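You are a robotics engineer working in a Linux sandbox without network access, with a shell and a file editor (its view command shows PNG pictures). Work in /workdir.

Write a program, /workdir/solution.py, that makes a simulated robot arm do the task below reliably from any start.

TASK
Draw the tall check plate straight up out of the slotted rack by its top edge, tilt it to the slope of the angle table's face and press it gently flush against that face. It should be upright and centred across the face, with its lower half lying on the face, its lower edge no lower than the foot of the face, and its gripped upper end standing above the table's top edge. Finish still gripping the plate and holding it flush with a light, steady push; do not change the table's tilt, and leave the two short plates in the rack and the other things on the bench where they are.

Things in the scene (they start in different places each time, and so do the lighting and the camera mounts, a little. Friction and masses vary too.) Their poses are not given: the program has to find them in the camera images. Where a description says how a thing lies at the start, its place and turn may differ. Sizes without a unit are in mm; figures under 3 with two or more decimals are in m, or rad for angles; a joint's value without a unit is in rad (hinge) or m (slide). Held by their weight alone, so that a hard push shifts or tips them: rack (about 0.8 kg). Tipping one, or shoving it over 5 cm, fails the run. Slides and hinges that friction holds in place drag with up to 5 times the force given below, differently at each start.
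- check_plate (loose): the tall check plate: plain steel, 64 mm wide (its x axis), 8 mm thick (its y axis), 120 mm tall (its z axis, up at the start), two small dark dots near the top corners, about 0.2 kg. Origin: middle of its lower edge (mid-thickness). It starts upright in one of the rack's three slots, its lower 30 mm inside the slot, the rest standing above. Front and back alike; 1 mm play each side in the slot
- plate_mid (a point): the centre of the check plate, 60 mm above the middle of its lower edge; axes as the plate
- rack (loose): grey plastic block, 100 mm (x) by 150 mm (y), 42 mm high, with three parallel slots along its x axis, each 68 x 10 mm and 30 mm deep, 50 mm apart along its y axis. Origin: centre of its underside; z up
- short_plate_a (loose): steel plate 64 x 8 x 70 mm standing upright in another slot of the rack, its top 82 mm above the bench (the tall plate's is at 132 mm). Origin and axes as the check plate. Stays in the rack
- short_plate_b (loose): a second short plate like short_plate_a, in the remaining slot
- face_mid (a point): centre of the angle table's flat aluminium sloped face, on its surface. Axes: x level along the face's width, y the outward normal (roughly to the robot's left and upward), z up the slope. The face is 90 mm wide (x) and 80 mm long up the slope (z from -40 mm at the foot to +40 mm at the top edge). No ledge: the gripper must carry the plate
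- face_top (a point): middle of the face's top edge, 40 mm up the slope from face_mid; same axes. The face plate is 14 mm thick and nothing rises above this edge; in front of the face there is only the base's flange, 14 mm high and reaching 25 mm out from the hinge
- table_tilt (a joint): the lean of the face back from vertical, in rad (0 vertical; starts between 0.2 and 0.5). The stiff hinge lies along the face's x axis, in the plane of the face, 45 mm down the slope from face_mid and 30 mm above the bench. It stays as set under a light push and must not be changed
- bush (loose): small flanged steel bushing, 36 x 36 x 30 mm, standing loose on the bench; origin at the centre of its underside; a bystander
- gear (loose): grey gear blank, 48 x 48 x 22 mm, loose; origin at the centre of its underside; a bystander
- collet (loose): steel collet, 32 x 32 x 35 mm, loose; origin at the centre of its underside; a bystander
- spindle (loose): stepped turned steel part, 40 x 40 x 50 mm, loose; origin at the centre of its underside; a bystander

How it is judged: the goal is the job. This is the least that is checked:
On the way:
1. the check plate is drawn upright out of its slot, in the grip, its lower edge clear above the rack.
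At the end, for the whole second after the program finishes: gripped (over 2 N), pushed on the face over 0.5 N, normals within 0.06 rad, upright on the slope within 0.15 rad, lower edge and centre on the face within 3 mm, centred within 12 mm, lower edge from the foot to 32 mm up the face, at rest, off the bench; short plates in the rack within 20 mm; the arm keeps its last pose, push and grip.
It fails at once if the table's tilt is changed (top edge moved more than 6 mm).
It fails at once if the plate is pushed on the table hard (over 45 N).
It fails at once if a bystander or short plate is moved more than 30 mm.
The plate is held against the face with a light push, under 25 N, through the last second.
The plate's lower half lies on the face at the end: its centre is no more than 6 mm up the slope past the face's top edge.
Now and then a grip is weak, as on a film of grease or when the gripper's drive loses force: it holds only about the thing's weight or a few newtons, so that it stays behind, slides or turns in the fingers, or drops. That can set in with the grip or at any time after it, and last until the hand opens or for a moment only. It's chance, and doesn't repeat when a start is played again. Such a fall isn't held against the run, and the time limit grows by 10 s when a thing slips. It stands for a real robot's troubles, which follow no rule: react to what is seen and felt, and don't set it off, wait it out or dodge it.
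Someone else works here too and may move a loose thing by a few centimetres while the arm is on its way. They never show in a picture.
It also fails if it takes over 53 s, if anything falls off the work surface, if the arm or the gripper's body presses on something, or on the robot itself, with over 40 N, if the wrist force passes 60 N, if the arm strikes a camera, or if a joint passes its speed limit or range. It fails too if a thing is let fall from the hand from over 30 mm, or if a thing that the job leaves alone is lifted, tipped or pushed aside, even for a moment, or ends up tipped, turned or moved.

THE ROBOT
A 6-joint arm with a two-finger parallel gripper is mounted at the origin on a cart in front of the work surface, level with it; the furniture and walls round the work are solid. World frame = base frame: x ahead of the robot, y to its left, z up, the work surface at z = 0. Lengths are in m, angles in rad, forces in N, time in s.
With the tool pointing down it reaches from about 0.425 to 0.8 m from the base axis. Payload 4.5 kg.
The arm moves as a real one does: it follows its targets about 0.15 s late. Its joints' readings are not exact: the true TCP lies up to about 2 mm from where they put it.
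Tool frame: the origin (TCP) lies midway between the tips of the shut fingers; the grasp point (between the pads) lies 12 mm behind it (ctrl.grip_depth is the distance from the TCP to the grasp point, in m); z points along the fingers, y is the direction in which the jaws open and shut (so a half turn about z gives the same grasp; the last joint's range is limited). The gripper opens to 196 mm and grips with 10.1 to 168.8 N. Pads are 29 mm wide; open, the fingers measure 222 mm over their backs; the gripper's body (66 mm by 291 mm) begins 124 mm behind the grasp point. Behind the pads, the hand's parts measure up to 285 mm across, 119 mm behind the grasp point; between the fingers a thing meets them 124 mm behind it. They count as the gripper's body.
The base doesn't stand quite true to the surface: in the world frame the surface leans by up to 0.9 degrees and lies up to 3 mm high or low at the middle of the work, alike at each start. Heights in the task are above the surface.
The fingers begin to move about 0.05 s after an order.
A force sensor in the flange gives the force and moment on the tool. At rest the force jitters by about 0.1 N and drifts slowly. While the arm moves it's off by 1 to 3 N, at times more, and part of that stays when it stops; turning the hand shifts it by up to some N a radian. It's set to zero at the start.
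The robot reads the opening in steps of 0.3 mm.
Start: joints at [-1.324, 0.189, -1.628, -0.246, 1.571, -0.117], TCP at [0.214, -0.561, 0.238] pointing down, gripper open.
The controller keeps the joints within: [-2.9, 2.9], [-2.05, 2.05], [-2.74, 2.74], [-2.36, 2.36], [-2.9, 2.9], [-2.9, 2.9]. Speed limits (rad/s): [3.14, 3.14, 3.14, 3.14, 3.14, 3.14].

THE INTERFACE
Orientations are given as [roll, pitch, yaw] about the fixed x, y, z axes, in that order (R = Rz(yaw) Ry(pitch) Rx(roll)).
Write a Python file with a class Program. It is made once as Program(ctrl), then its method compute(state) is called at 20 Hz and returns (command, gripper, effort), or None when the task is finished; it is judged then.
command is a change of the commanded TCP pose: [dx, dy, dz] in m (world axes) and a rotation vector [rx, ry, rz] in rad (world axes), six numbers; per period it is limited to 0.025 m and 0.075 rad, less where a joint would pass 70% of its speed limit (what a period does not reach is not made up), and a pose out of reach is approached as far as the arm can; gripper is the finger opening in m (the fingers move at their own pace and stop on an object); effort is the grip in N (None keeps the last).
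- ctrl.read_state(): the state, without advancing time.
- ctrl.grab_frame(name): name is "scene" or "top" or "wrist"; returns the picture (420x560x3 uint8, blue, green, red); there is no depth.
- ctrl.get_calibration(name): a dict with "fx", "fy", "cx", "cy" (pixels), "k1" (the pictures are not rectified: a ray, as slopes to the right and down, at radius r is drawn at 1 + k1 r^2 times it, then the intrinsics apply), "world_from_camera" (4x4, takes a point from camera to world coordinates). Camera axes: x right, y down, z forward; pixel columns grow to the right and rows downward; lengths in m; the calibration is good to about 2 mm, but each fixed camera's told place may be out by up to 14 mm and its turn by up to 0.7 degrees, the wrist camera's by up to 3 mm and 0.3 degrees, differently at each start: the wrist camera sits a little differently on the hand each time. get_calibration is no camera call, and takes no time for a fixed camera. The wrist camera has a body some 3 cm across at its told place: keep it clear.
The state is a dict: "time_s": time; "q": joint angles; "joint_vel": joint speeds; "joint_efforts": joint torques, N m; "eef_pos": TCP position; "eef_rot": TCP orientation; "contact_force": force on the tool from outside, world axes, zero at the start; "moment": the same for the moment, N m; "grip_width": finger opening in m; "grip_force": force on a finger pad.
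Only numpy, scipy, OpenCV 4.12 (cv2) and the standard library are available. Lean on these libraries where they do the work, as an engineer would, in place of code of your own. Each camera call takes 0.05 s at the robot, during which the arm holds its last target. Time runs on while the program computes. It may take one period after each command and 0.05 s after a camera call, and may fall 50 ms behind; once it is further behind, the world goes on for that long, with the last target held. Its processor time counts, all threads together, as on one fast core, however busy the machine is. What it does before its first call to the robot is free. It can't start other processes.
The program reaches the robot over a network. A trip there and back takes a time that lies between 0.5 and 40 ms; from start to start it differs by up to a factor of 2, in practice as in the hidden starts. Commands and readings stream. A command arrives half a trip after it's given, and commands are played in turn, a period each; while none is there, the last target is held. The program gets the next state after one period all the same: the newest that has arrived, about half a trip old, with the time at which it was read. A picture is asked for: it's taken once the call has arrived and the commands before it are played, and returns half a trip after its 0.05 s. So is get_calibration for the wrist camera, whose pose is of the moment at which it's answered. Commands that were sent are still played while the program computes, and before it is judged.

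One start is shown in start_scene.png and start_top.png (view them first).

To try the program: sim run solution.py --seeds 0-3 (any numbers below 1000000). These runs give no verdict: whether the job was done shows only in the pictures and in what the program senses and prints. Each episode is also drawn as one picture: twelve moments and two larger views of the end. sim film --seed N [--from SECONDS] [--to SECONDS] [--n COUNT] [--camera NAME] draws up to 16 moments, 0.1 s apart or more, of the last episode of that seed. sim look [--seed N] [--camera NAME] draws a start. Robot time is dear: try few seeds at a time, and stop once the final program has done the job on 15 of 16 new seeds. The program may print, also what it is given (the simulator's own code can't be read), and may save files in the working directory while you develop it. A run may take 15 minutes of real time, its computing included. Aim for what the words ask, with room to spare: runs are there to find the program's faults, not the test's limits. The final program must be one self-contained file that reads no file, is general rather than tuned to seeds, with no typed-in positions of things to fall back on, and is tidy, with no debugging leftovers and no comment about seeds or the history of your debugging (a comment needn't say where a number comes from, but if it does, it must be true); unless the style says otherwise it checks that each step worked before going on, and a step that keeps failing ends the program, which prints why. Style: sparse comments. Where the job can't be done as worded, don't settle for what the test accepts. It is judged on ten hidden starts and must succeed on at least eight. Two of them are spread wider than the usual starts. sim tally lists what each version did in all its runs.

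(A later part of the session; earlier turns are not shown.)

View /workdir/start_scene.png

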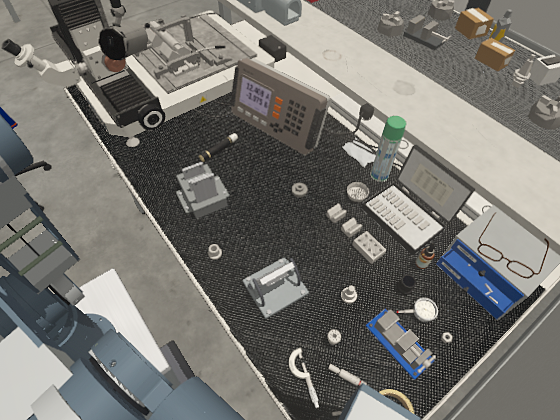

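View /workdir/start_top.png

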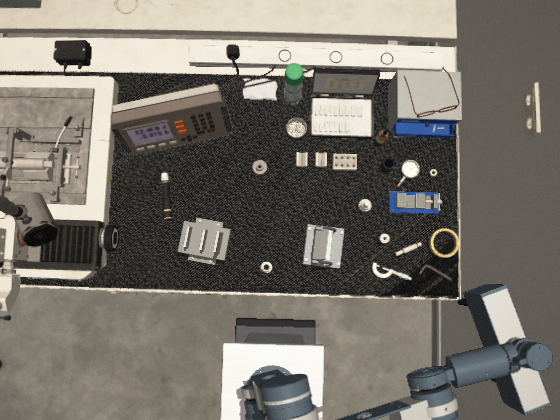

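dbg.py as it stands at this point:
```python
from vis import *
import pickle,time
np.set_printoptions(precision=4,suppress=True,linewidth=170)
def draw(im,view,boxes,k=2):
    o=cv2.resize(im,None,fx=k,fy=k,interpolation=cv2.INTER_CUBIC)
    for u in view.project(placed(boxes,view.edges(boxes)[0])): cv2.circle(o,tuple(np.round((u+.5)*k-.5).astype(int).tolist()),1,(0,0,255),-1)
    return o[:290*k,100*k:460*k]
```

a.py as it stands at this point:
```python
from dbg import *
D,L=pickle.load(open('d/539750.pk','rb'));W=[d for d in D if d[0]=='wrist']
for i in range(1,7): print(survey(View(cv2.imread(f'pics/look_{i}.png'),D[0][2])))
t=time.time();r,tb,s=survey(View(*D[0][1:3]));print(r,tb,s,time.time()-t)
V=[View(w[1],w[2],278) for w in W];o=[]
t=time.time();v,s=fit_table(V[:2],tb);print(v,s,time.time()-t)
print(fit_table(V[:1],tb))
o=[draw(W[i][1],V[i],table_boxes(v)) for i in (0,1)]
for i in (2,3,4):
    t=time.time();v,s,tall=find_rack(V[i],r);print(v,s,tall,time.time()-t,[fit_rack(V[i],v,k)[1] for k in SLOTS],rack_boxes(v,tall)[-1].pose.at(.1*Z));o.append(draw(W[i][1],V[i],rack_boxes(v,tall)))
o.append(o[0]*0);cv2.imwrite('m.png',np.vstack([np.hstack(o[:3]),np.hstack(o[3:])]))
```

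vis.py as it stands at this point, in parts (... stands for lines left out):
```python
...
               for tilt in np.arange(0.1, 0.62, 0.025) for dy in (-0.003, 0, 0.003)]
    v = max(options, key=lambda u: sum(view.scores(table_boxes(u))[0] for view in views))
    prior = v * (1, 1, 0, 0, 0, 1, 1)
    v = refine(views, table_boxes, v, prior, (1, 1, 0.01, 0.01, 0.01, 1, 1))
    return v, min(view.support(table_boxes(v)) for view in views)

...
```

```bash
cd /workdir; sed -i 's/(1, 1, 0.01, 0.01, 0.01, 1, 1)/(1, 1, 0.01, 0.005, 0.005, 1, 1)/' vis.py; cat > mot0.py <<'E'

import pickle,time
np.set_printoptions(precision=4,suppress=True,linewidth=170)
FLIP=Rot.from_rotvec(np.pi*X)
class Program:
    def __init__(s,c):
        s.c=c;s.st=c.read_state();s.t=s.hand();s.g=s.run();s.w=.196;s.e=20;s.D=[];s.L=[];s.tag=''
    def hand(s): return Pose(s.st['eef_pos'].copy(),Rot.from_euler('xyz',s.st['eef_rot']))
    def snap(s,n='wrist'):
        im=s.c.grab_frame(n);cal=s.c.get_calibration(n);s.D.append((n,im,cal,s.st));return View(im,cal,278 if n=='wrist' else None)
    def step(s,t):
        c=np.r_[t.p-s.t.p,(t.R*s.t.R.inv()).as_rotvec()];s.t=t;yield c
    def wait(s,n):
        for i in range(n): yield np.zeros(6)
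    def move(s,g,v=.013):
        p0,R0=s.t;rv=(g.R*R0.inv()).as_rotvec();n=int(max(np.linalg.norm(g.p-p0)/v,np.linalg.norm(rv)/.035,8))
        for i in range(1,n+1):
            u=.5-.5*np.cos(np.pi*i/n);yield from s.step(Pose(p0+u*(g.p-p0),Rot.from_rotvec(rv*u)*R0))
        yield from s.wait(10)
        print(round(s.st['time_s'],2),s.t.p,s.st['eef_pos']-s.t.p,s.st['q'],s.st['contact_force'],s.st['grip_width'],s.st['grip_force'])
    def vp(s,v,roll):
        R=Rot.from_euler('ZXY',[v[5],roll,-.17])*FLIP
        return Pose(np.r_[v[:2],.06]-R.apply([.04,0,.14+.11*abs(roll)]),R)
    def run(s):
        r,t,q=survey(s.snap('top'));V=[]
        for roll in (0,-.5):
            yield from s.move(s.vp(t,roll));V.append(s.snap())
        t,q=fit_table(V,t);print(t,q)
        yield from s.move(s.vp(r,.15))
        r,q,tall=find_rack(s.snap(),r);print(r,q,tall)
        pl=rack_boxes(r,tall)[-1].pose;g=pl.then(.09*Z,np.pi*X);s.w=.08
        yield from s.move(g.moved(.055*Z));s.snap()
        yield from s.move(g);s.snap();s.snap('scene')
        s.tag='close';s.w=0;yield from s.wait(25);s.e=60;yield from s.wait(10);s.snap();s.tag='lift'
        yield from s.move(g.moved(.015*Z));s.snap()
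        yield from s.move(g.moved(.1*Z),.005);s.snap();s.snap('scene');s.tag='go'
        f=hinge_pose(t).then((0,.004,FACE_FOOT+.011+.09),np.pi*X);n=hinge_pose(t).R.apply(Y)
        a=f.moved(.025*n)
        yield from s.move(Pose(np.r_[a.p[:2],s.t.p[2]],a.R),.008);s.snap();s.snap('scene')
        yield from s.move(f.moved(.01*n),.005);s.snap();s.snap('scene')
        for turn in ([0,0,0],[.04,0,0],[-.04,0,0],[0,0,.05]):
            s.tag='go';yield from s.move(f.then(.055*Z,turn).then(-.055*Z).moved(.007*n))
            s.tag='press'+str(turn);yield from s.wait(6);F0=s.st['contact_force']
            for i in range(70):
                if (s.st['contact_force']-F0)@n>4:break
                yield from s.step(s.t.moved(-.0002*n))
            yield from s.wait(12);s.snap()
        pickle.dump((s.D,s.L),open(f'd/b{int(t[0]*1e4)}.pk','wb'))
    def compute(s,st):
        s.st=st;s.L.append((st,s.t.p,s.t.R.as_matrix(),s.tag));c=next(s.g,None)
        return None if c is None else (c,s.w,s.e)
E
cat vis.py mot0.py > p2.py; sim run p2.py --seeds 0-1; cat > a.py <<'E'
from dbg import *
import glob
for k,f in enumerate(sorted(glob.glob('d/b*.pk'))):
    D,L=pickle.load(open(f,'rb'));W=[d for d in D if d[0]=='wrist'];S=[d for d in D if d[0]=='scene']
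    o=[cv2.resize(w[1][:290,130:420],(440,440)) for w in W[:5]]+[cv2.resize(w[1][160:270,228:338],(440,440),interpolation=0) for w in W[5:12]]
    for n,im,cal,st in S:
        u=View(im,cal).project(st['eef_pos']).astype(int);o.append(cv2.resize(im[u[1]-45:u[1]+65,u[0]-55:u[0]+55],(440,440),interpolation=2))
    cv2.imwrite(f'm{k}.png',np.vstack([np.hstack(o[i:i+4]) for i in range(0,16,4)]))
    last=''
    for i,(st,p,R,tag) in enumerate(L):
        if tag!=last: s0=st;p0=p;last=tag;print(tag)
        if k==0 and tag not in('','go') and i%2: print(round(st['time_s'],2),np.round((p-p0)@R*1e3,1),np.round((st['eef_pos']-p)@R*1e3,2),np.round((st['contact_force']-s0['contact_force'])@R,1),np.round((st['moment']-s0['moment'])@R,3),round(st['grip_width'],4),round(st['grip_force'],1))
E
python3 a.py
```

View /workdir/m0.png

View /workdir/m1.png

```text
seed 0: ran (32.19 s, 0.85 s of it while the program computed)
  peaks (forces smoothed over 0.04 s; joint_speed as a share of its limit): {'wrist_N': 6.54, 'joint_speed': 0.41}
  printed:
    2.52 [ 0.4001 -0.0961  0.1912] [ 0.0001 -0.0005  0.0008] [-0.4215 -0.404  -2.4477 -0.6438  1.5879 -0.0998] [-6.0203 -1.8265 -1.2334] 0.19601700000000002 0.0
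    3.8 [ 0.4192 -0.0088  0.2227] [ 0.0001 -0.0006  0.0007] [ 0.1874 -0.2095 -2.147  -0.2741  1.052   0.4885] [-6.2054 -2.8396 -3.1606] 0.19601700000000002 0.0
    [ 0.4526 -0.1174 -0.0008  0.0022  0.0058 -0.3236  0.2387] 0.8689655172413793
    5.5 [0.4429 0.1635 0.2058] [ 0.0002 -0.0004  0.001 ] [ 0.1901 -0.241  -2.3598 -0.7745  1.5907  0.6359] [-5.2191 -1.3954 -0.8256] 0.19601700000000002 0.0
    [ 0.5018  0.1571  0.0022  0.0062  0.0036 -0.3815  0.0002  0.0003] 0.8711864406779661 -0.05
    7.03 [0.4836 0.1101 0.1589] [ 0.     -0.0001  0.0009] [ 0.0776  0.0006 -2.1162 -0.5476  1.5775  0.459 ] [-5.7786 -1.1012 -0.0845] 0.079989 0.0
    8.01 [0.4836 0.1101 0.1039] [ 0.0003 -0.0004  0.0011] [ 0.0773  0.1091 -2.2212 -0.761   1.5771  0.4588] [-5.315  -1.0157  0.4221] 0.079989 0.0
    10.87 [0.4836 0.1101 0.1189] [ 0.     -0.0005  0.0006] [ 0.0772  0.0764 -2.1953 -0.7016  1.5769  0.4586] [-5.3665 -0.9312 -3.0787] 0.007911000000000001 59.99485194683075
    12.29 [0.4836 0.1101 0.2039] [ 0.     -0.0005  0.0006] [ 0.0772 -0.0596 -2.0123 -0.3825  1.5769  0.4586] [-5.4156 -1.1257 -3.3014] 0.007911000000000001 59.99551713466644
    14.12 [ 0.4654 -0.0819  0.2039] [ 0.0001 -0.0003  0.0008] [-0.4855 -0.1355 -2.0753 -0.3255  1.8076 -0.1664] [-5.9246 -0.5917 -1.8073] 0.007911000000000001 59.99594986438751
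    15.41 [ 0.4607 -0.0957  0.1355] [ 0.0003 -0.0004  0.001 ] [-0.5166 -0.0322 -2.2285 -0.5748  1.8064 -0.1983] [-5.8161 -1.5855 -1.1296] 0.007911000000000001 59.995315074920654
    16.44 [ 0.4598 -0.0984  0.1348] [ 0.0001 -0.0004  0.0008] [-0.5229 -0.0308 -2.2293 -0.5751  1.8058 -0.2046] [-5.9939 -0.9535 -1.8196] 0.007911000000000001 59.99543845653534
    20.57 [ 0.4591 -0.1004  0.1342] [ 0.     -0.0005  0.0005] [-0.5532 -0.0271 -2.2264 -0.5586  1.8428 -0.2381] [-5.7411 -1.7308 -1.9951] 0.007911000000000001 59.996023178100586
    24.29 [ 0.4605 -0.0964  0.1353] [ 0.0001 -0.0005  0.0007] [-0.4922 -0.0325 -2.2308 -0.5892  1.7678 -0.1716] [-5.6156 -1.7857 -2.6452] 0.007911000000000001 59.9958336353302
    28.07 [ 0.4598 -0.0984  0.1348] [-0.     -0.0005  0.0005] [-0.5229 -0.0303 -2.2293 -0.5752  1.8054 -0.1546] [-5.6624 -1.552  -2.0359] 0.007911000000000001 59.99592661857605
seed 1: ran (35.41 s, 0.82 s of it while the program computed)
  peaks (forces smoothed over 0.04 s; joint_speed as a share of its limit): {'wrist_N': 6.05, 'joint_speed': 0.37}
  printed:
    2.68 [ 0.5181 -0.1235  0.1912] [ 0.     -0.0005  0.0008] [-0.3856 -0.0189 -2.173  -0.7521  1.6021 -0.1828] [1.1149 4.272  0.6439] 0.19601700000000002 0.0
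    3.96 [ 0.5267 -0.0345  0.2227] [ 0.0001 -0.0007  0.0009] [ 0.1033  0.0392 -2.0195 -0.5133  1.0451  0.2531] [ 1.3321  6.1297 -0.883 ] 0.19601700000000002 0.0
    [ 0.5886 -0.1575 -0.0035  0.0018  0.0159 -0.1501  0.3422] 0.9213483146067416
    6.06 [0.3896 0.2847 0.2058] [ 0.0002 -0.0006  0.0009] [ 0.3905 -0.2102 -2.3002 -0.6987  1.7108  0.0672] [0.5338 5.0162 0.7525] 0.19601700000000002 0.0
    [ 0.4537  0.3103  0.002   0.0074  0.0007  0.3644  0.0002 -0.    ] 0.9518900343642611 0.0
    7.55 [0.4542 0.3097 0.159 ] [-0.     -0.0004  0.001 ] [ 0.4656  0.1393 -1.964  -0.5349  1.5784  0.1009] [0.4296 6.2905 0.2139] 0.079989 0.0
    8.53 [0.4542 0.3097 0.104 ] [ 0.0003 -0.0003  0.0011] [ 0.4657  0.2355 -2.0597 -0.7267  1.5779  0.1013] [0.785  6.5851 0.2953] 0.079989 0.0
    11.38 [0.4542 0.3097 0.119 ] [-0.     -0.0004  0.0006] [ 0.4657  0.207  -2.0363 -0.6739  1.5782  0.1013] [ 2.2462  4.0548 -2.4368] 0.007911000000000001 59.70093369483948
    12.81 [0.4542 0.3097 0.204 ] [-0.0001 -0.0003  0.0006] [ 0.4657  0.0841 -1.8666 -0.3813  1.5784  0.1013] [ 0.7716  6.9696 -1.371 ] 0.007911000000000001 59.75850462913513
    16.29 [ 0.5947 -0.1316  0.204 ] [ 0.0001 -0.0003  0.0008] [-0.4996  0.2874 -1.5741 -0.1556  1.8882 -0.3682] [ 1.3147  3.5641 -1.1063] 0.007911000000000001 59.7517454624176
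    17.62 [ 0.5925 -0.1455  0.131 ] [ 0.0003 -0.0004  0.001 ] [-0.5208  0.3705 -1.7054 -0.3635  1.8855 -0.3902] [ 1.5686  3.4617 -0.8781] 0.007911000000000001 59.751999378204346
    18.66 [ 0.5921 -0.1483  0.13  ] [ 0.0001 -0.0004  0.0007] [-0.525   0.3735 -1.7043 -0.3636  1.8847 -0.3946] [ 1.7206  3.2274 -0.8747] 0.007911000000000001 59.75218176841736
    23.03 [ 0.5918 -0.1504  0.1292] [ 0.     -0.0006  0.0007] [-0.5456  0.3843 -1.6881 -0.3345  1.918  -0.4213] [ 1.7217  2.9266 -1.4698] 0.007911000000000001 59.751346707344055
    27.16 [ 0.5924 -0.1463  0.1307] [ 0.     -0.0006  0.0007] [-0.5042  0.364  -1.719  -0.3907  1.8502 -0.3683] [ 1.9948  3.0092 -1.8341] 0.007911000000000001 59.752657413482666
    31.08 [ 0.5921 -0.1483  0.13  ] [ 0.     -0.0006  0.0007] [-0.5251  0.3735 -1.7042 -0.3637  1.8842 -0.3446] [ 1.9461  3.0148 -1.5839] 0.007911000000000001 59.752360582351685
seed 0 drawn, picture: /workdir/pics/film_6_0.png
seed 1 drawn, picture: /workdir/pics/film_6_1.png
2 run
close
8.19 [0. 0. 0.] [ 0.33  0.31 -0.92] [0. 0. 0.] [0. 0. 0.] 0.08 0.0
8.29 [0. 0. 0.] [ 0.3   0.32 -0.86] [-0.2  0.1  0.4] [-0.009 -0.008  0.001] 0.068 0.0
8.39 [0. 0. 0.] [ 0.28  0.33 -0.82] [-0.2  0.5  0.2] [-0.003 -0.009  0.007] 0.0469 0.0
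8.49 [0. 0. 0.] [ 0.27  0.34 -0.8 ] [0.2 0.3 0.4] [-0.01  -0.007  0.003] 0.0249 0.0
8.59 [0. 0. 0.] [ 0.28  0.37 -0.79] [-0.  -0.4  0.5] [ 0.095  0.021 -0.004] 0.0079 20.0
8.69 [0. 0. 0.] [ 0.28  0.37 -0.79] [-0.3  0.1  0.1] [ 0.064 -0.01  -0.002] 0.0079 20.0
8.79 [0. 0. 0.] [ 0.29  0.37 -0.8 ] [-0.   0.   0.4] [ 0.071 -0.008 -0.001] 0.0079 20.0
8.89 [0. 0. 0.] [ 0.28  0.38 -0.79] [-0.3  0.1  0.1] [ 0.073 -0.006 -0.002] 0.0079 20.0
8.99 [0. 0. 0.] [ 0.28  0.37 -0.79] [-0.2 -0.   0.2] [ 0.075 -0.011 -0.004] 0.0079 20.0
9.09 [0. 0. 0.] [ 0.28  0.37 -0.79] [-0.4 -0.1  0.2] [ 0.069 -0.016  0.008] 0.0079 20.0
9.19 [0. 0. 0.] [ 0.28  0.38 -0.79] [-0.3  0.3  0.2] [ 0.069 -0.017 -0.   ] 0.0079 20.0
9.29 [0. 0. 0.] [ 0.28  0.37 -0.79] [0.1 0.  0.5] [ 0.066 -0.014 -0.001] 0.0079 20.0
9.39 [0. 0. 0.] [ 0.28  0.38 -0.79] [-0.5 -0.1  0.3] [ 0.065 -0.008  0.002] 0.0079 20.0
9.49 [0. 0. 0.] [ 0.28  0.38 -0.79] [-0.2  0.4  0.4] [ 0.016 -0.011 -0.002] 0.0079 60.0
9.59 [0. 0. 0.] [ 0.28  0.37 -0.79] [-0.1  0.2  0.3] [ 0.015 -0.016 -0.002] 0.0079 60.0
9.69 [0. 0. 0.] [ 0.28  0.38 -0.79] [-0.1 -0.2  0.3] [ 0.012 -0.019 -0.003] 0.0079 60.0
9.79 [0. 0. 0.] [ 0.28  0.38 -0.79] [-0.3  0.1  0.3] [ 0.012 -0.018 -0.003] 0.0079 60.0
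9.89 [0. 0. 0.] [ 0.28  0.38 -0.79] [-0.3  0.6  0.3] [ 0.015 -0.024 -0.001] 0.0079 60.0
lift
10.07 [-0.  -0.  -1.6] [0.29 0.39 1.4 ] [ 0.4  0.1 -0. ] [-0.001 -0.001  0.007] 0.0079 60.0
10.17 [-0.  -0.  -6.9] [-0.54  0.84  6.46] [-0.2 -0.2  4.3] [-0.036 -0.022 -0.   ] 0.0079 60.0
10.27 [ -0.   -0.1 -12.2] [-0.77  0.97  8.05] [-0.1  0.2  4.5] [-0.045 -0.016  0.006] 0.0079 60.0
10.37 [ -0.1  -0.1 -14.4] [-0.08  0.6   4.62] [0.  0.4 3.1] [-0.024  0.002 -0.005] 0.0079 60.0
10.47 [ -0.1  -0.1 -14.4] [0.26 0.4  0.97] [ 0.5 -0.8  2.9] [-0.018  0.011 -0.002] 0.0079 60.0
10.57 [ -0.1  -0.1 -14.4] [ 0.22  0.42 -0.2 ] [0.  0.2 3.6] [-0.031 -0.013 -0.004] 0.0079 60.0
10.67 [ -0.1  -0.1 -14.4] [ 0.15  0.45 -0.47] [ 0.3 -0.3  3.6] [-0.03  -0.005  0.007] 0.0079 60.0
10.77 [ -0.1  -0.1 -14.4] [ 0.17  0.44 -0.58] [-0.  -0.2  3.5] [-0.03  -0.011 -0.007] 0.0079 60.0
10.87 [ -0.1  -0.1 -14.4] [ 0.2   0.42 -0.65] [ 0.2 -0.2  3.7] [-0.026 -0.012 -0.   ] 0.0079 60.0
11.04 [ -0.1  -0.1 -17.3] [0.21 0.44 2.02] [ 0.1 -0.1  4.1] [-0.024  0.004 -0.005] 0.0079 60.0
11.14 [ -0.1  -0.2 -25.5] [0.06 0.56 8.26] [-0.5  0.5  4.8] [-0.035 -0.015  0.002] 0.0079 60.0
11.24 [ -0.1  -0.2 -38. ] [ 0.1   0.59 14.5 ] [-0.  -0.   5.4] [-0.044 -0.016  0.004] 0.0079 60.0
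11.34 [ -0.2  -0.3 -53. ] [ 0.31  0.52 19.02] [-0.3 -0.3  5.1] [-0.031 -0.021 -0.003] 0.0079 60.0
11.44 [ -0.2  -0.4 -68.6] [ 0.51  0.44 21.02] [0.4 0.6 5.1] [-0.039 -0.014 -0.002] 0.0079 60.0
11.54 [ -0.3  -0.5 -82.5] [ 0.7   0.34 20.05] [0.6 0.3 4.3] [-0.029 -0.001  0.004] 0.0079 60.0
11.64 [ -0.3  -0.6 -93.1] [ 0.8   0.26 16.21] [0.1 0.6 2. ] [-0.029 -0.018 -0.004] 0.0079 60.0
11.74 [ -0.4  -0.6 -98.7] [ 0.81  0.21 10.03] [0.8 0.8 2.6] [-0.04  -0.008  0.005] 0.0079 60.0
11.84 [ -0.4  -0.6 -99.4] [0.74 0.18 3.14] [0.2 0.6 2.4] [-0.041 -0.002  0.003] 0.0079 60.0
11.94 [ -0.4  -0.6 -99.4] [0.47 0.29 0.29] [ 0.5 -0.5  3.2] [-0.025 -0.004  0.005] 0.0079 60.0
12.04 [ -0.4  -0.6 -99.4] [ 0.2   0.42 -0.27] [0.4 0.  3.7] [-0.038 -0.01   0.004] 0.0079 60.0
12.14 [ -0.4  -0.6 -99.4] [ 0.14  0.45 -0.43] [ 0.5 -0.1  4.1] [-0.039 -0.     0.006] 0.0079 60.0
12.24 [ -0.4  -0.6 -99.4] [ 0.17  0.44 -0.54] [ 0.5 -0.2  4.1] [-0.03  -0.003  0.004] 0.0079 60.0
go
press[0, 0, 0]
16.54 [0. 0. 0.] [ 0.23  0.17 -0.84] [-0.2  0.   0. ] [-0.005  0.007  0.009] 0.0079 60.0
16.64 [0. 0. 0.] [ 0.23  0.17 -0.84] [-0.2 -0.3 -0.1] [0.001 0.007 0.007] 0.0079 60.0
16.74 [0. 0. 0.] [ 0.23  0.17 -0.84] [ 0.  -0.  -0.1] [-0.001  0.004  0.01 ] 0.0079 60.0
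16.84 [ 0.   0.4 -0. ] [ 0.24 -0.2  -0.85] [ 0.1 -0.4  0.2] [-0.     0.004  0.01 ] 0.0079 60.0
16.94 [ 0.   0.8 -0. ] [ 0.26 -0.36 -0.89] [-0.2 -0.  -0.1] [0.009 0.034 0.01 ] 0.0079 60.0
17.04 [ 0.   1.2 -0. ] [ 0.22 -0.41 -0.82] [-0.2  0.2 -0.5] [-0.001  0.004  0.004] 0.0079 60.0
17.14 [ 0.   1.6 -0. ] [ 0.21 -0.43 -0.81] [ 0.  -0.5 -0.1] [0.001 0.002 0.007] 0.0079 60.0
17.24 [ 0.  2. -0.] [ 0.21 -0.39 -0.82] [ 0.2 -0.2 -0.1] [-0.013  0.007  0.003] 0.0079 60.0
17.34 [ 0.   2.4 -0. ] [ 0.24 -0.4  -0.85] [ 0.2 -0.1  0.1] [-0.005  0.009  0.015] 0.0079 60.0
17.44 [ 0.   2.8 -0. ] [ 0.24 -0.4  -0.84] [0.2 0.4 0.2] [-0.018  0.016  0.012] 0.0079 60.0
17.54 [ 0.   3.2 -0. ] [ 0.23 -0.4  -0.84] [ 0.3  0.3 -0.2] [-0.025  0.016  0.014] 0.0079 60.0
17.64 [ 0.   3.6 -0. ] [ 0.23 -0.4  -0.84] [0.2 0.4 0.4] [-0.024  0.003  0.007] 0.0079 60.0
17.74 [ 0.  4. -0.] [ 0.22 -0.41 -0.84] [-0.4  0.4  0.2] [-0.018  0.004  0.002] 0.0079 60.0
17.84 [ 0.   4.4 -0. ] [ 0.22 -0.41 -0.83] [-0.2 -0.1  0.4] [-0.008  0.001  0.   ] 0.0079 60.0
17.94 [ 0.   4.8 -0. ] [ 0.22 -0.4  -0.83] [-0.   0.1  0.3] [-0.009  0.01   0.001] 0.0079 60.0
18.04 [ 0.   5.2 -0. ] [ 0.25 -0.41 -0.85] [ 0.1 -0.1  0.2] [-0.002  0.012  0.005] 0.0079 60.0
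18.14 [ 0.   5.6 -0. ] [ 0.24 -0.4  -0.85] [ 0.2 -0.  -0.2] [-0.003  0.015  0.005] 0.0079 60.0
18.24 [ 0.  6. -0.] [ 0.24 -0.41 -0.84] [0.1 0.3 0.5] [-0.01   0.004  0.006] 0.0079 60.0
18.34 [ 0.   6.4 -0. ] [ 0.23 -0.4  -0.84] [0.3 0.4 0.3] [-0.016  0.012  0.009] 0.0079 60.0
18.44 [ 0.   6.8 -0. ] [ 0.22 -0.41 -0.83] [0.3 0.  0.2] [-0.01   0.017  0.009] 0.0079 60.0
18.54 [ 0.   7.2 -0. ] [ 0.22 -0.41 -0.83] [ 0.3 -0.  -0.1] [-0.004  0.025  0.009] 0.0079 60.0
18.64 [ 0.   7.6 -0. ] [ 0.22 -0.41 -0.83] [-0.2  0.2 -0.2] [-0.005  0.013  0.01 ] 0.0079 60.0
18.74 [ 0.  8. -0.] [ 0.25 -0.43 -0.85] [ 0.1 -0.6 -0.1] [0.279 0.002 0.024] 0.0079 60.0
18.84 [ 0.   8.4 -0. ] [ 0.27 -0.59 -0.85] [-0.3 -2.3  0.2] [ 0.886 -0.07   0.069] 0.0079 60.0
18.94 [ 0.   8.8 -0. ] [ 0.3  -0.94 -0.82] [ 0.  -3.9 -0.6] [ 1.33  -0.152  0.128] 0.0079 60.0
19.04 [ 0.  9. -0.] [ 0.33 -1.07 -0.79] [-0.6 -5.8 -0.4] [ 1.88  -0.25   0.159] 0.0079 60.0
19.14 [ 0.  9. -0.] [ 0.36 -1.04 -0.78] [-0.8 -6.3 -0.5] [ 2.06  -0.279  0.177] 0.0079 60.0
19.24 [ 0.  9. -0.] [ 0.37 -1.03 -0.78] [-0.9 -6.9 -0.6] [ 2.109 -0.288  0.172] 0.0079 60.0
19.34 [ 0.  9. -0.] [ 0.37 -1.03 -0.77] [-0.8 -7.  -0.5] [ 2.122 -0.322  0.175] 0.0079 60.0
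19.44 [ 0.  9. -0.] [ 0.37 -1.03 -0.77] [-0.8 -7.  -0.6] [ 2.126 -0.328  0.178] 0.0079 60.0
19.54 [ 0.  9. -0.] [ 0.37 -1.03 -0.78] [-0.7 -6.6 -0.8] [ 2.128 -0.323  0.183] 0.0079 60.0
go
press[0.04, 0, 0]
20.62 [0. 0. 0.] [ 0.15  0.25 -0.62] [0. 0. 0.] [0. 0. 0.] 0.0079 60.0
20.72 [0. 0. 0.] [ 0.16  0.23 -0.62] [-0.   0.  -0.3] [ 0.004  0.012 -0.005] 0.0079 60.0
20.82 [0. 0. 0.] [ 0.16  0.22 -0.63] [ 0.2 -0.1 -0.2] [ 0.003  0.003 -0.005] 0.0079 60.0
20.92 [ 0.   0.2 -0. ] [ 0.17  0.01 -0.62] [-0.4 -0.1 -0.2] [ 0.006 -0.001 -0.006] 0.0079 60.0
21.02 [ 0.   0.6 -0. ] [ 0.17 -0.3  -0.63] [-0.3 -0.2 -0.3] [ 0.013  0.002 -0.001] 0.0079 60.0
21.12 [ 0.  1. -0.] [ 0.19 -0.42 -0.69] [-0.3 -0.2  0.2] [ 0.004  0.001 -0.006] 0.0079 60.0
21.22 [ 0.   1.4 -0.1] [ 0.22 -0.47 -0.76] [ 0.4 -0.2 -0.5] [ 0.01   0.006 -0.008] 0.0079 60.0
21.32 [ 0.   1.8 -0.1] [ 0.25 -0.5  -0.84] [-0.5 -0.5  0.4] [ 0.016 -0.004 -0.007] 0.0079 60.0
21.42 [ 0.   2.2 -0.1] [ 0.27 -0.53 -0.92] [-0.4 -0.6 -0.3] [ 0.021 -0.005 -0.005] 0.0079 60.0
21.52 [ 0.   2.6 -0.1] [ 0.3  -0.56 -1.01] [-0.2 -0.5 -0.5] [ 0.026 -0.012 -0.003] 0.0079 60.0
21.62 [ 0.   3.  -0.1] [ 0.33 -0.6  -1.09] [-0.2 -0.7  0.1] [ 0.026 -0.009 -0.01 ] 0.0079 60.0
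21.72 [ 0.   3.4 -0.1] [ 0.35 -0.64 -1.17] [ 0.2 -0.8  0. ] [ 0.019 -0.01  -0.005] 0.0079 60.0
21.82 [ 0.   3.8 -0.2] [ 0.38 -0.67 -1.25] [ 0. -1.  0.] [ 0.032  0.002 -0.007] 0.0079 60.0
21.92 [ 0.   4.2 -0.2] [ 0.4  -0.69 -1.27] [-0.3 -0.8 -0.6] [ 0.029 -0.007 -0.006] 0.0079 60.0
22.02 [ 0.   4.6 -0.2] [ 0.38 -0.67 -1.14] [-0.1 -0.7 -0.1] [ 0.034 -0.011 -0.01 ] 0.0079 60.0
22.12 [ 0.   5.  -0.2] [ 0.31 -0.62 -0.99] [ 0.  -0.6 -0.2] [ 0.025 -0.012 -0.005] 0.0079 60.0
22.22 [ 0.   5.4 -0.2] [ 0.27 -0.54 -0.91] [-0.1 -0.7 -0.2] [ 0.028 -0.004 -0.003] 0.0079 60.0
22.32 [ 0.   5.8 -0.2] [ 0.25 -0.5  -0.87] [-0.4 -1.  -0.3] [ 0.032 -0.006 -0.005] 0.0079 60.0
22.42 [ 0.   6.2 -0.2] [ 0.24 -0.48 -0.84] [-0.2 -0.9 -0.2] [ 0.035 -0.006 -0.013] 0.0079 60.0
22.52 [ 0.   6.6 -0.3] [ 0.23 -0.46 -0.82] [-0.4 -1.3 -0.2] [ 0.039 -0.008 -0.01 ] 0.0079 60.0
22.62 [ 0.   7.  -0.3] [ 0.23 -0.57 -0.81] [-0.4 -3.5 -0.5] [ 0.865 -0.068  0.057] 0.0079 60.0
22.72 [ 0.   7.4 -0.3] [ 0.26 -0.91 -0.78] [-0.7 -4.7 -0.8] [ 1.24  -0.189  0.079] 0.0079 60.0
22.82 [ 0.   7.4 -0.3] [ 0.3  -0.84 -0.77] [-0.8 -6.6 -0.1] [ 1.723 -0.258  0.099] 0.0079 60.0
22.92 [ 0.   7.4 -0.3] [ 0.31 -0.82 -0.76] [-0.9 -6.9 -0.6] [ 1.896 -0.291  0.111] 0.0079 60.0
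23.02 [ 0.   7.4 -0.3] [ 0.32 -0.82 -0.76] [-1.  -7.1 -1. ] [ 1.921 -0.291  0.111] 0.0079 60.0
23.12 [ 0.   7.4 -0.3] [ 0.32 -0.81 -0.76] [-0.9 -7.1 -0.6] [ 1.926 -0.309  0.114] 0.0079 60.0
23.22 [ 0.   7.4 -0.3] [ 0.32 -0.81 -0.76] [-1.2 -7.2 -0.6] [ 1.936 -0.313  0.12 ] 0.0079 60.0
23.32 [ 0.   7.4 -0.3] [ 0.32 -0.81 -0.76] [-1.1 -7.2 -0.8] [ 1.926 -0.31   0.114] 0.0079 60.0
go
press[-0.04, 0, 0]
24.39 [0. 0. 0.] [ 0.22  0.29 -0.83] [-0.  -0.5  0.1] [-0.003 -0.    -0.004] 0.0079 60.0
24.49 [0. 0. 0.] [ 0.22  0.27 -0.83] [ 0.1 -0.5  0.1] [ 0.002 -0.004 -0.   ] 0.0079 60.0
24.59 [0. 0. 0.] [ 0.22  0.26 -0.83] [ 0.  -0.6 -0.4] [ 0.002 -0.009  0.002] 0.0079 60.0
24.69 [0.  0.4 0. ] [ 0.22 -0.15 -0.85] [-0.1 -0.4  0.1] [ 0.002 -0.003 -0.005] 0.0079 60.0
24.79 [0.  0.8 0. ] [ 0.21 -0.55 -0.84] [-0.1 -0.2 -0. ] [-0.001 -0.011 -0.004] 0.0079 60.0
24.89 [0.  1.2 0. ] [ 0.2  -0.81 -0.85] [-0.1 -0.7  0.3] [ 0.015 -0.013  0.002] 0.0079 60.0
24.99 [0.  1.6 0.1] [ 0.22 -0.77 -0.93] [-0.3 -0.2 -0.1] [ 0.008 -0.006 -0.004] 0.0079 60.0
25.09 [0.  2.  0.1] [ 0.26 -0.67 -1.02] [-0.2 -0.7  0.4] [ 0.004 -0.011 -0.004] 0.0079 60.0
25.19 [0.  2.4 0.1] [ 0.29 -0.58 -1.11] [-0.2 -0.8  0.2] [ 0.013 -0.007 -0.001] 0.0079 60.0
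25.29 [0.  2.8 0.1] [ 0.32 -0.52 -1.19] [-0.1 -0.9 -0.4] [ 0.011 -0.019 -0.007] 0.0079 60.0
25.39 [0.  3.2 0.1] [ 0.34 -0.5  -1.26] [-0.2 -0.8  0. ] [ 0.018 -0.006  0.002] 0.0079 60.0
25.49 [0.  3.6 0.1] [ 0.35 -0.46 -1.25] [-0.  -1.4 -0.1] [ 0.022 -0.008 -0.008] 0.0079 60.0
25.59 [0.  4.  0.2] [ 0.29 -0.41 -1.1 ] [-0.  -1.1 -0.6] [ 0.021 -0.014 -0.005] 0.0079 60.0
25.69 [0.  4.4 0.2] [ 0.26 -0.39 -0.99] [-0.4 -1.1 -0.7] [ 0.025 -0.008 -0.007] 0.0079 60.0
25.79 [0.  4.8 0.2] [ 0.25 -0.38 -0.93] [-0.3 -1.  -0.5] [ 0.027 -0.015 -0.006] 0.0079 60.0
25.89 [0.  5.2 0.2] [ 0.24 -0.38 -0.89] [-0.4 -1.4 -0.5] [ 0.033 -0.013 -0.005] 0.0079 60.0
25.99 [0.  5.6 0.2] [ 0.23 -0.37 -0.87] [-0.3 -0.9 -0.5] [ 0.032 -0.01  -0.007] 0.0079 60.0
26.09 [0.  6.  0.2] [ 0.23 -0.37 -0.86] [-0.2 -0.9 -0.7] [ 0.038 -0.008 -0.011] 0.0079 60.0
26.19 [0.  6.4 0.3] [ 0.23 -0.37 -0.86] [-0.5 -1.1 -0.4] [ 0.056 -0.008 -0.003] 0.0079 60.0
26.29 [0.  6.8 0.3] [ 0.24 -0.45 -0.87] [-0.3 -2.7 -0.4] [ 0.649 -0.042  0.031] 0.0079 60.0
26.39 [0.  7.2 0.3] [ 0.26 -0.66 -0.86] [-0.5 -3.8 -1.2] [ 0.985 -0.077  0.054] 0.0079 60.0
26.49 [0.  7.6 0.3] [ 0.29 -0.85 -0.86] [-0.6 -4.6 -1.2] [ 1.309 -0.116  0.066] 0.0079 60.1
26.59 [0.  7.6 0.3] [ 0.3  -0.65 -0.83] [-0.9 -4.9 -1.4] [ 1.65  -0.147  0.086] 0.0079 60.1
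26.69 [0.  7.6 0.3] [ 0.31 -0.53 -0.83] [-0.8 -6.  -1.4] [ 1.899 -0.181  0.094] 0.0079 60.1
26.79 [0.  7.6 0.3] [ 0.32 -0.47 -0.83] [-1.  -6.1 -1.1] [ 2.012 -0.186  0.095] 0.0079 60.1
26.89 [0.  7.6 0.3] [ 0.32 -0.43 -0.83] [-0.9 -6.5 -1.5] [ 2.073 -0.201  0.108] 0.0079 60.1
26.99 [0.  7.6 0.3] [ 0.32 -0.43 -0.83] [-1.2 -6.3 -1.3] [ 2.084 -0.204  0.097] 0.0079 60.1
27.09 [0.  7.6 0.3] [ 0.32 -0.43 -0.83] [-0.9 -6.3 -1.5] [ 2.088 -0.208  0.104] 0.0079 60.1
go
press[0, 0, 0.05]
28.17 [0. 0. 0.] [ 0.2   0.26 -0.72] [ 0.4 -0.4 -0. ] [ 0.001  0.001 -0.001] 0.0079 60.0
28.27 [0. 0. 0.] [ 0.21  0.23 -0.78] [ 0.2 -0.1  0.6] [-0.001 -0.003 -0.004] 0.0079 60.0
28.37 [0. 0. 0.] [ 0.23  0.21 -0.81] [0.1 0.1 0.1] [ 0.003 -0.002  0.   ] 0.0079 60.0
28.47 [ 0.   0.4 -0. ] [ 0.21 -0.2  -0.82] [ 0.4 -0.4  0.1] [ 0.018 -0.006  0.004] 0.0079 60.0
28.57 [ 0.   0.8 -0. ] [ 0.23 -0.4  -0.88] [0.5 0.  0.1] [ 0.004 -0.001  0.009] 0.0079 60.0
28.67 [ 0.1  1.2 -0. ] [ 0.26 -0.46 -0.96] [ 0.7 -0.4  0.6] [ 0.008  0.005 -0.   ] 0.0079 60.0
28.77 [ 0.1  1.6 -0. ] [ 0.3  -0.5  -1.05] [ 0.5 -0.3  0.2] [0.017 0.005 0.   ] 0.0079 60.0
28.87 [ 0.1  2.  -0. ] [ 0.34 -0.52 -1.14] [ 0.3 -0.9  0.1] [ 0.016 -0.007 -0.004] 0.0079 60.0
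28.97 [ 0.1  2.4 -0. ] [ 0.38 -0.54 -1.24] [ 0.7 -0.7  0.1] [0.013 0.    0.004] 0.0079 60.0
29.07 [ 0.1  2.8 -0. ] [ 0.43 -0.57 -1.33] [ 0.5 -0.2 -0.1] [ 0.014  0.001 -0.008] 0.0079 60.0
29.17 [ 0.2  3.2 -0. ] [ 0.47 -0.6  -1.42] [ 0.5 -0.2  0. ] [ 0.018 -0.006  0.002] 0.0079 60.0
29.27 [ 0.2  3.6 -0. ] [ 0.46 -0.59 -1.33] [ 0.6 -0.5  0. ] [0.007 0.008 0.002] 0.0079 60.0
29.37 [ 0.2  4.  -0. ] [ 0.44 -0.58 -1.21] [ 0.6 -0.5 -0. ] [0.011 0.008 0.   ] 0.0079 60.0
29.47 [ 0.2  4.4 -0. ] [ 0.43 -0.58 -1.14] [ 0.5 -0.8 -0.1] [ 0.013  0.006 -0.002] 0.0079 60.0
29.57 [ 0.2  4.8 -0. ] [ 0.43 -0.58 -1.1 ] [ 0.4 -0.3  0.2] [ 0.016  0.004 -0.001] 0.0079 60.0
29.67 [ 0.3  5.2 -0. ] [ 0.44 -0.59 -1.08] [ 0.7 -0.6  0.4] [ 0.014  0.027 -0.002] 0.0079 60.0
29.77 [ 0.3  5.6 -0. ] [ 0.34 -0.59 -0.97] [ 0.6 -0.8  0.5] [ 0.014  0.015 -0.003] 0.0079 60.0
29.87 [ 0.3  6.  -0. ] [ 0.25 -0.52 -0.89] [ 0.3 -0.8  0.2] [ 0.018 -0.003  0.004] 0.0079 60.0
29.97 [ 0.3  6.4 -0. ] [ 0.2  -0.48 -0.84] [ 0.5 -1.3  0.2] [ 0.021  0.003 -0.003] 0.0079 60.0
30.07 [ 0.3  6.8 -0. ] [ 0.18 -0.54 -0.83] [ 0.5 -2.  -0.1] [ 0.514 -0.034 -0.046] 0.0079 60.0
30.17 [ 0.4  7.2 -0. ] [ 0.18 -0.78 -0.8 ] [ 0.5 -3.8 -0.2] [ 1.051 -0.136 -0.108] 0.0079 60.0
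30.27 [ 0.4  7.4 -0. ] [ 0.2  -0.89 -0.78] [-0.  -5.5 -0.6] [ 1.486 -0.211 -0.163] 0.0079 60.0
30.37 [ 0.4  7.4 -0. ] [ 0.22 -0.81 -0.76] [-0.5 -6.7 -1. ] [ 1.867 -0.288 -0.203] 0.0079 60.0
30.47 [ 0.4  7.4 -0. ] [ 0.23 -0.8  -0.75] [-0.3 -7.1 -0.4] [ 1.915 -0.295 -0.208] 0.0079 60.0
30.57 [ 0.4  7.4 -0. ] [ 0.23 -0.79 -0.75] [-0.5 -6.8 -0.7] [ 1.923 -0.291 -0.205] 0.0079 60.0
30.67 [ 0.4  7.4 -0. ] [ 0.23 -0.79 -0.75] [-0.3 -6.9 -0.8] [ 1.929 -0.31  -0.208] 0.0079 60.0
30.77 [ 0.4  7.4 -0. ] [ 0.23 -0.79 -0.75] [-0.4 -6.6 -0.7] [ 1.93  -0.307 -0.206] 0.0079 60.0
close
lift
go
press[0, 0, 0]
go
press[0.04, 0, 0]
go
press[-0.04, 0, 0]
go
press[0, 0, 0.05]
```

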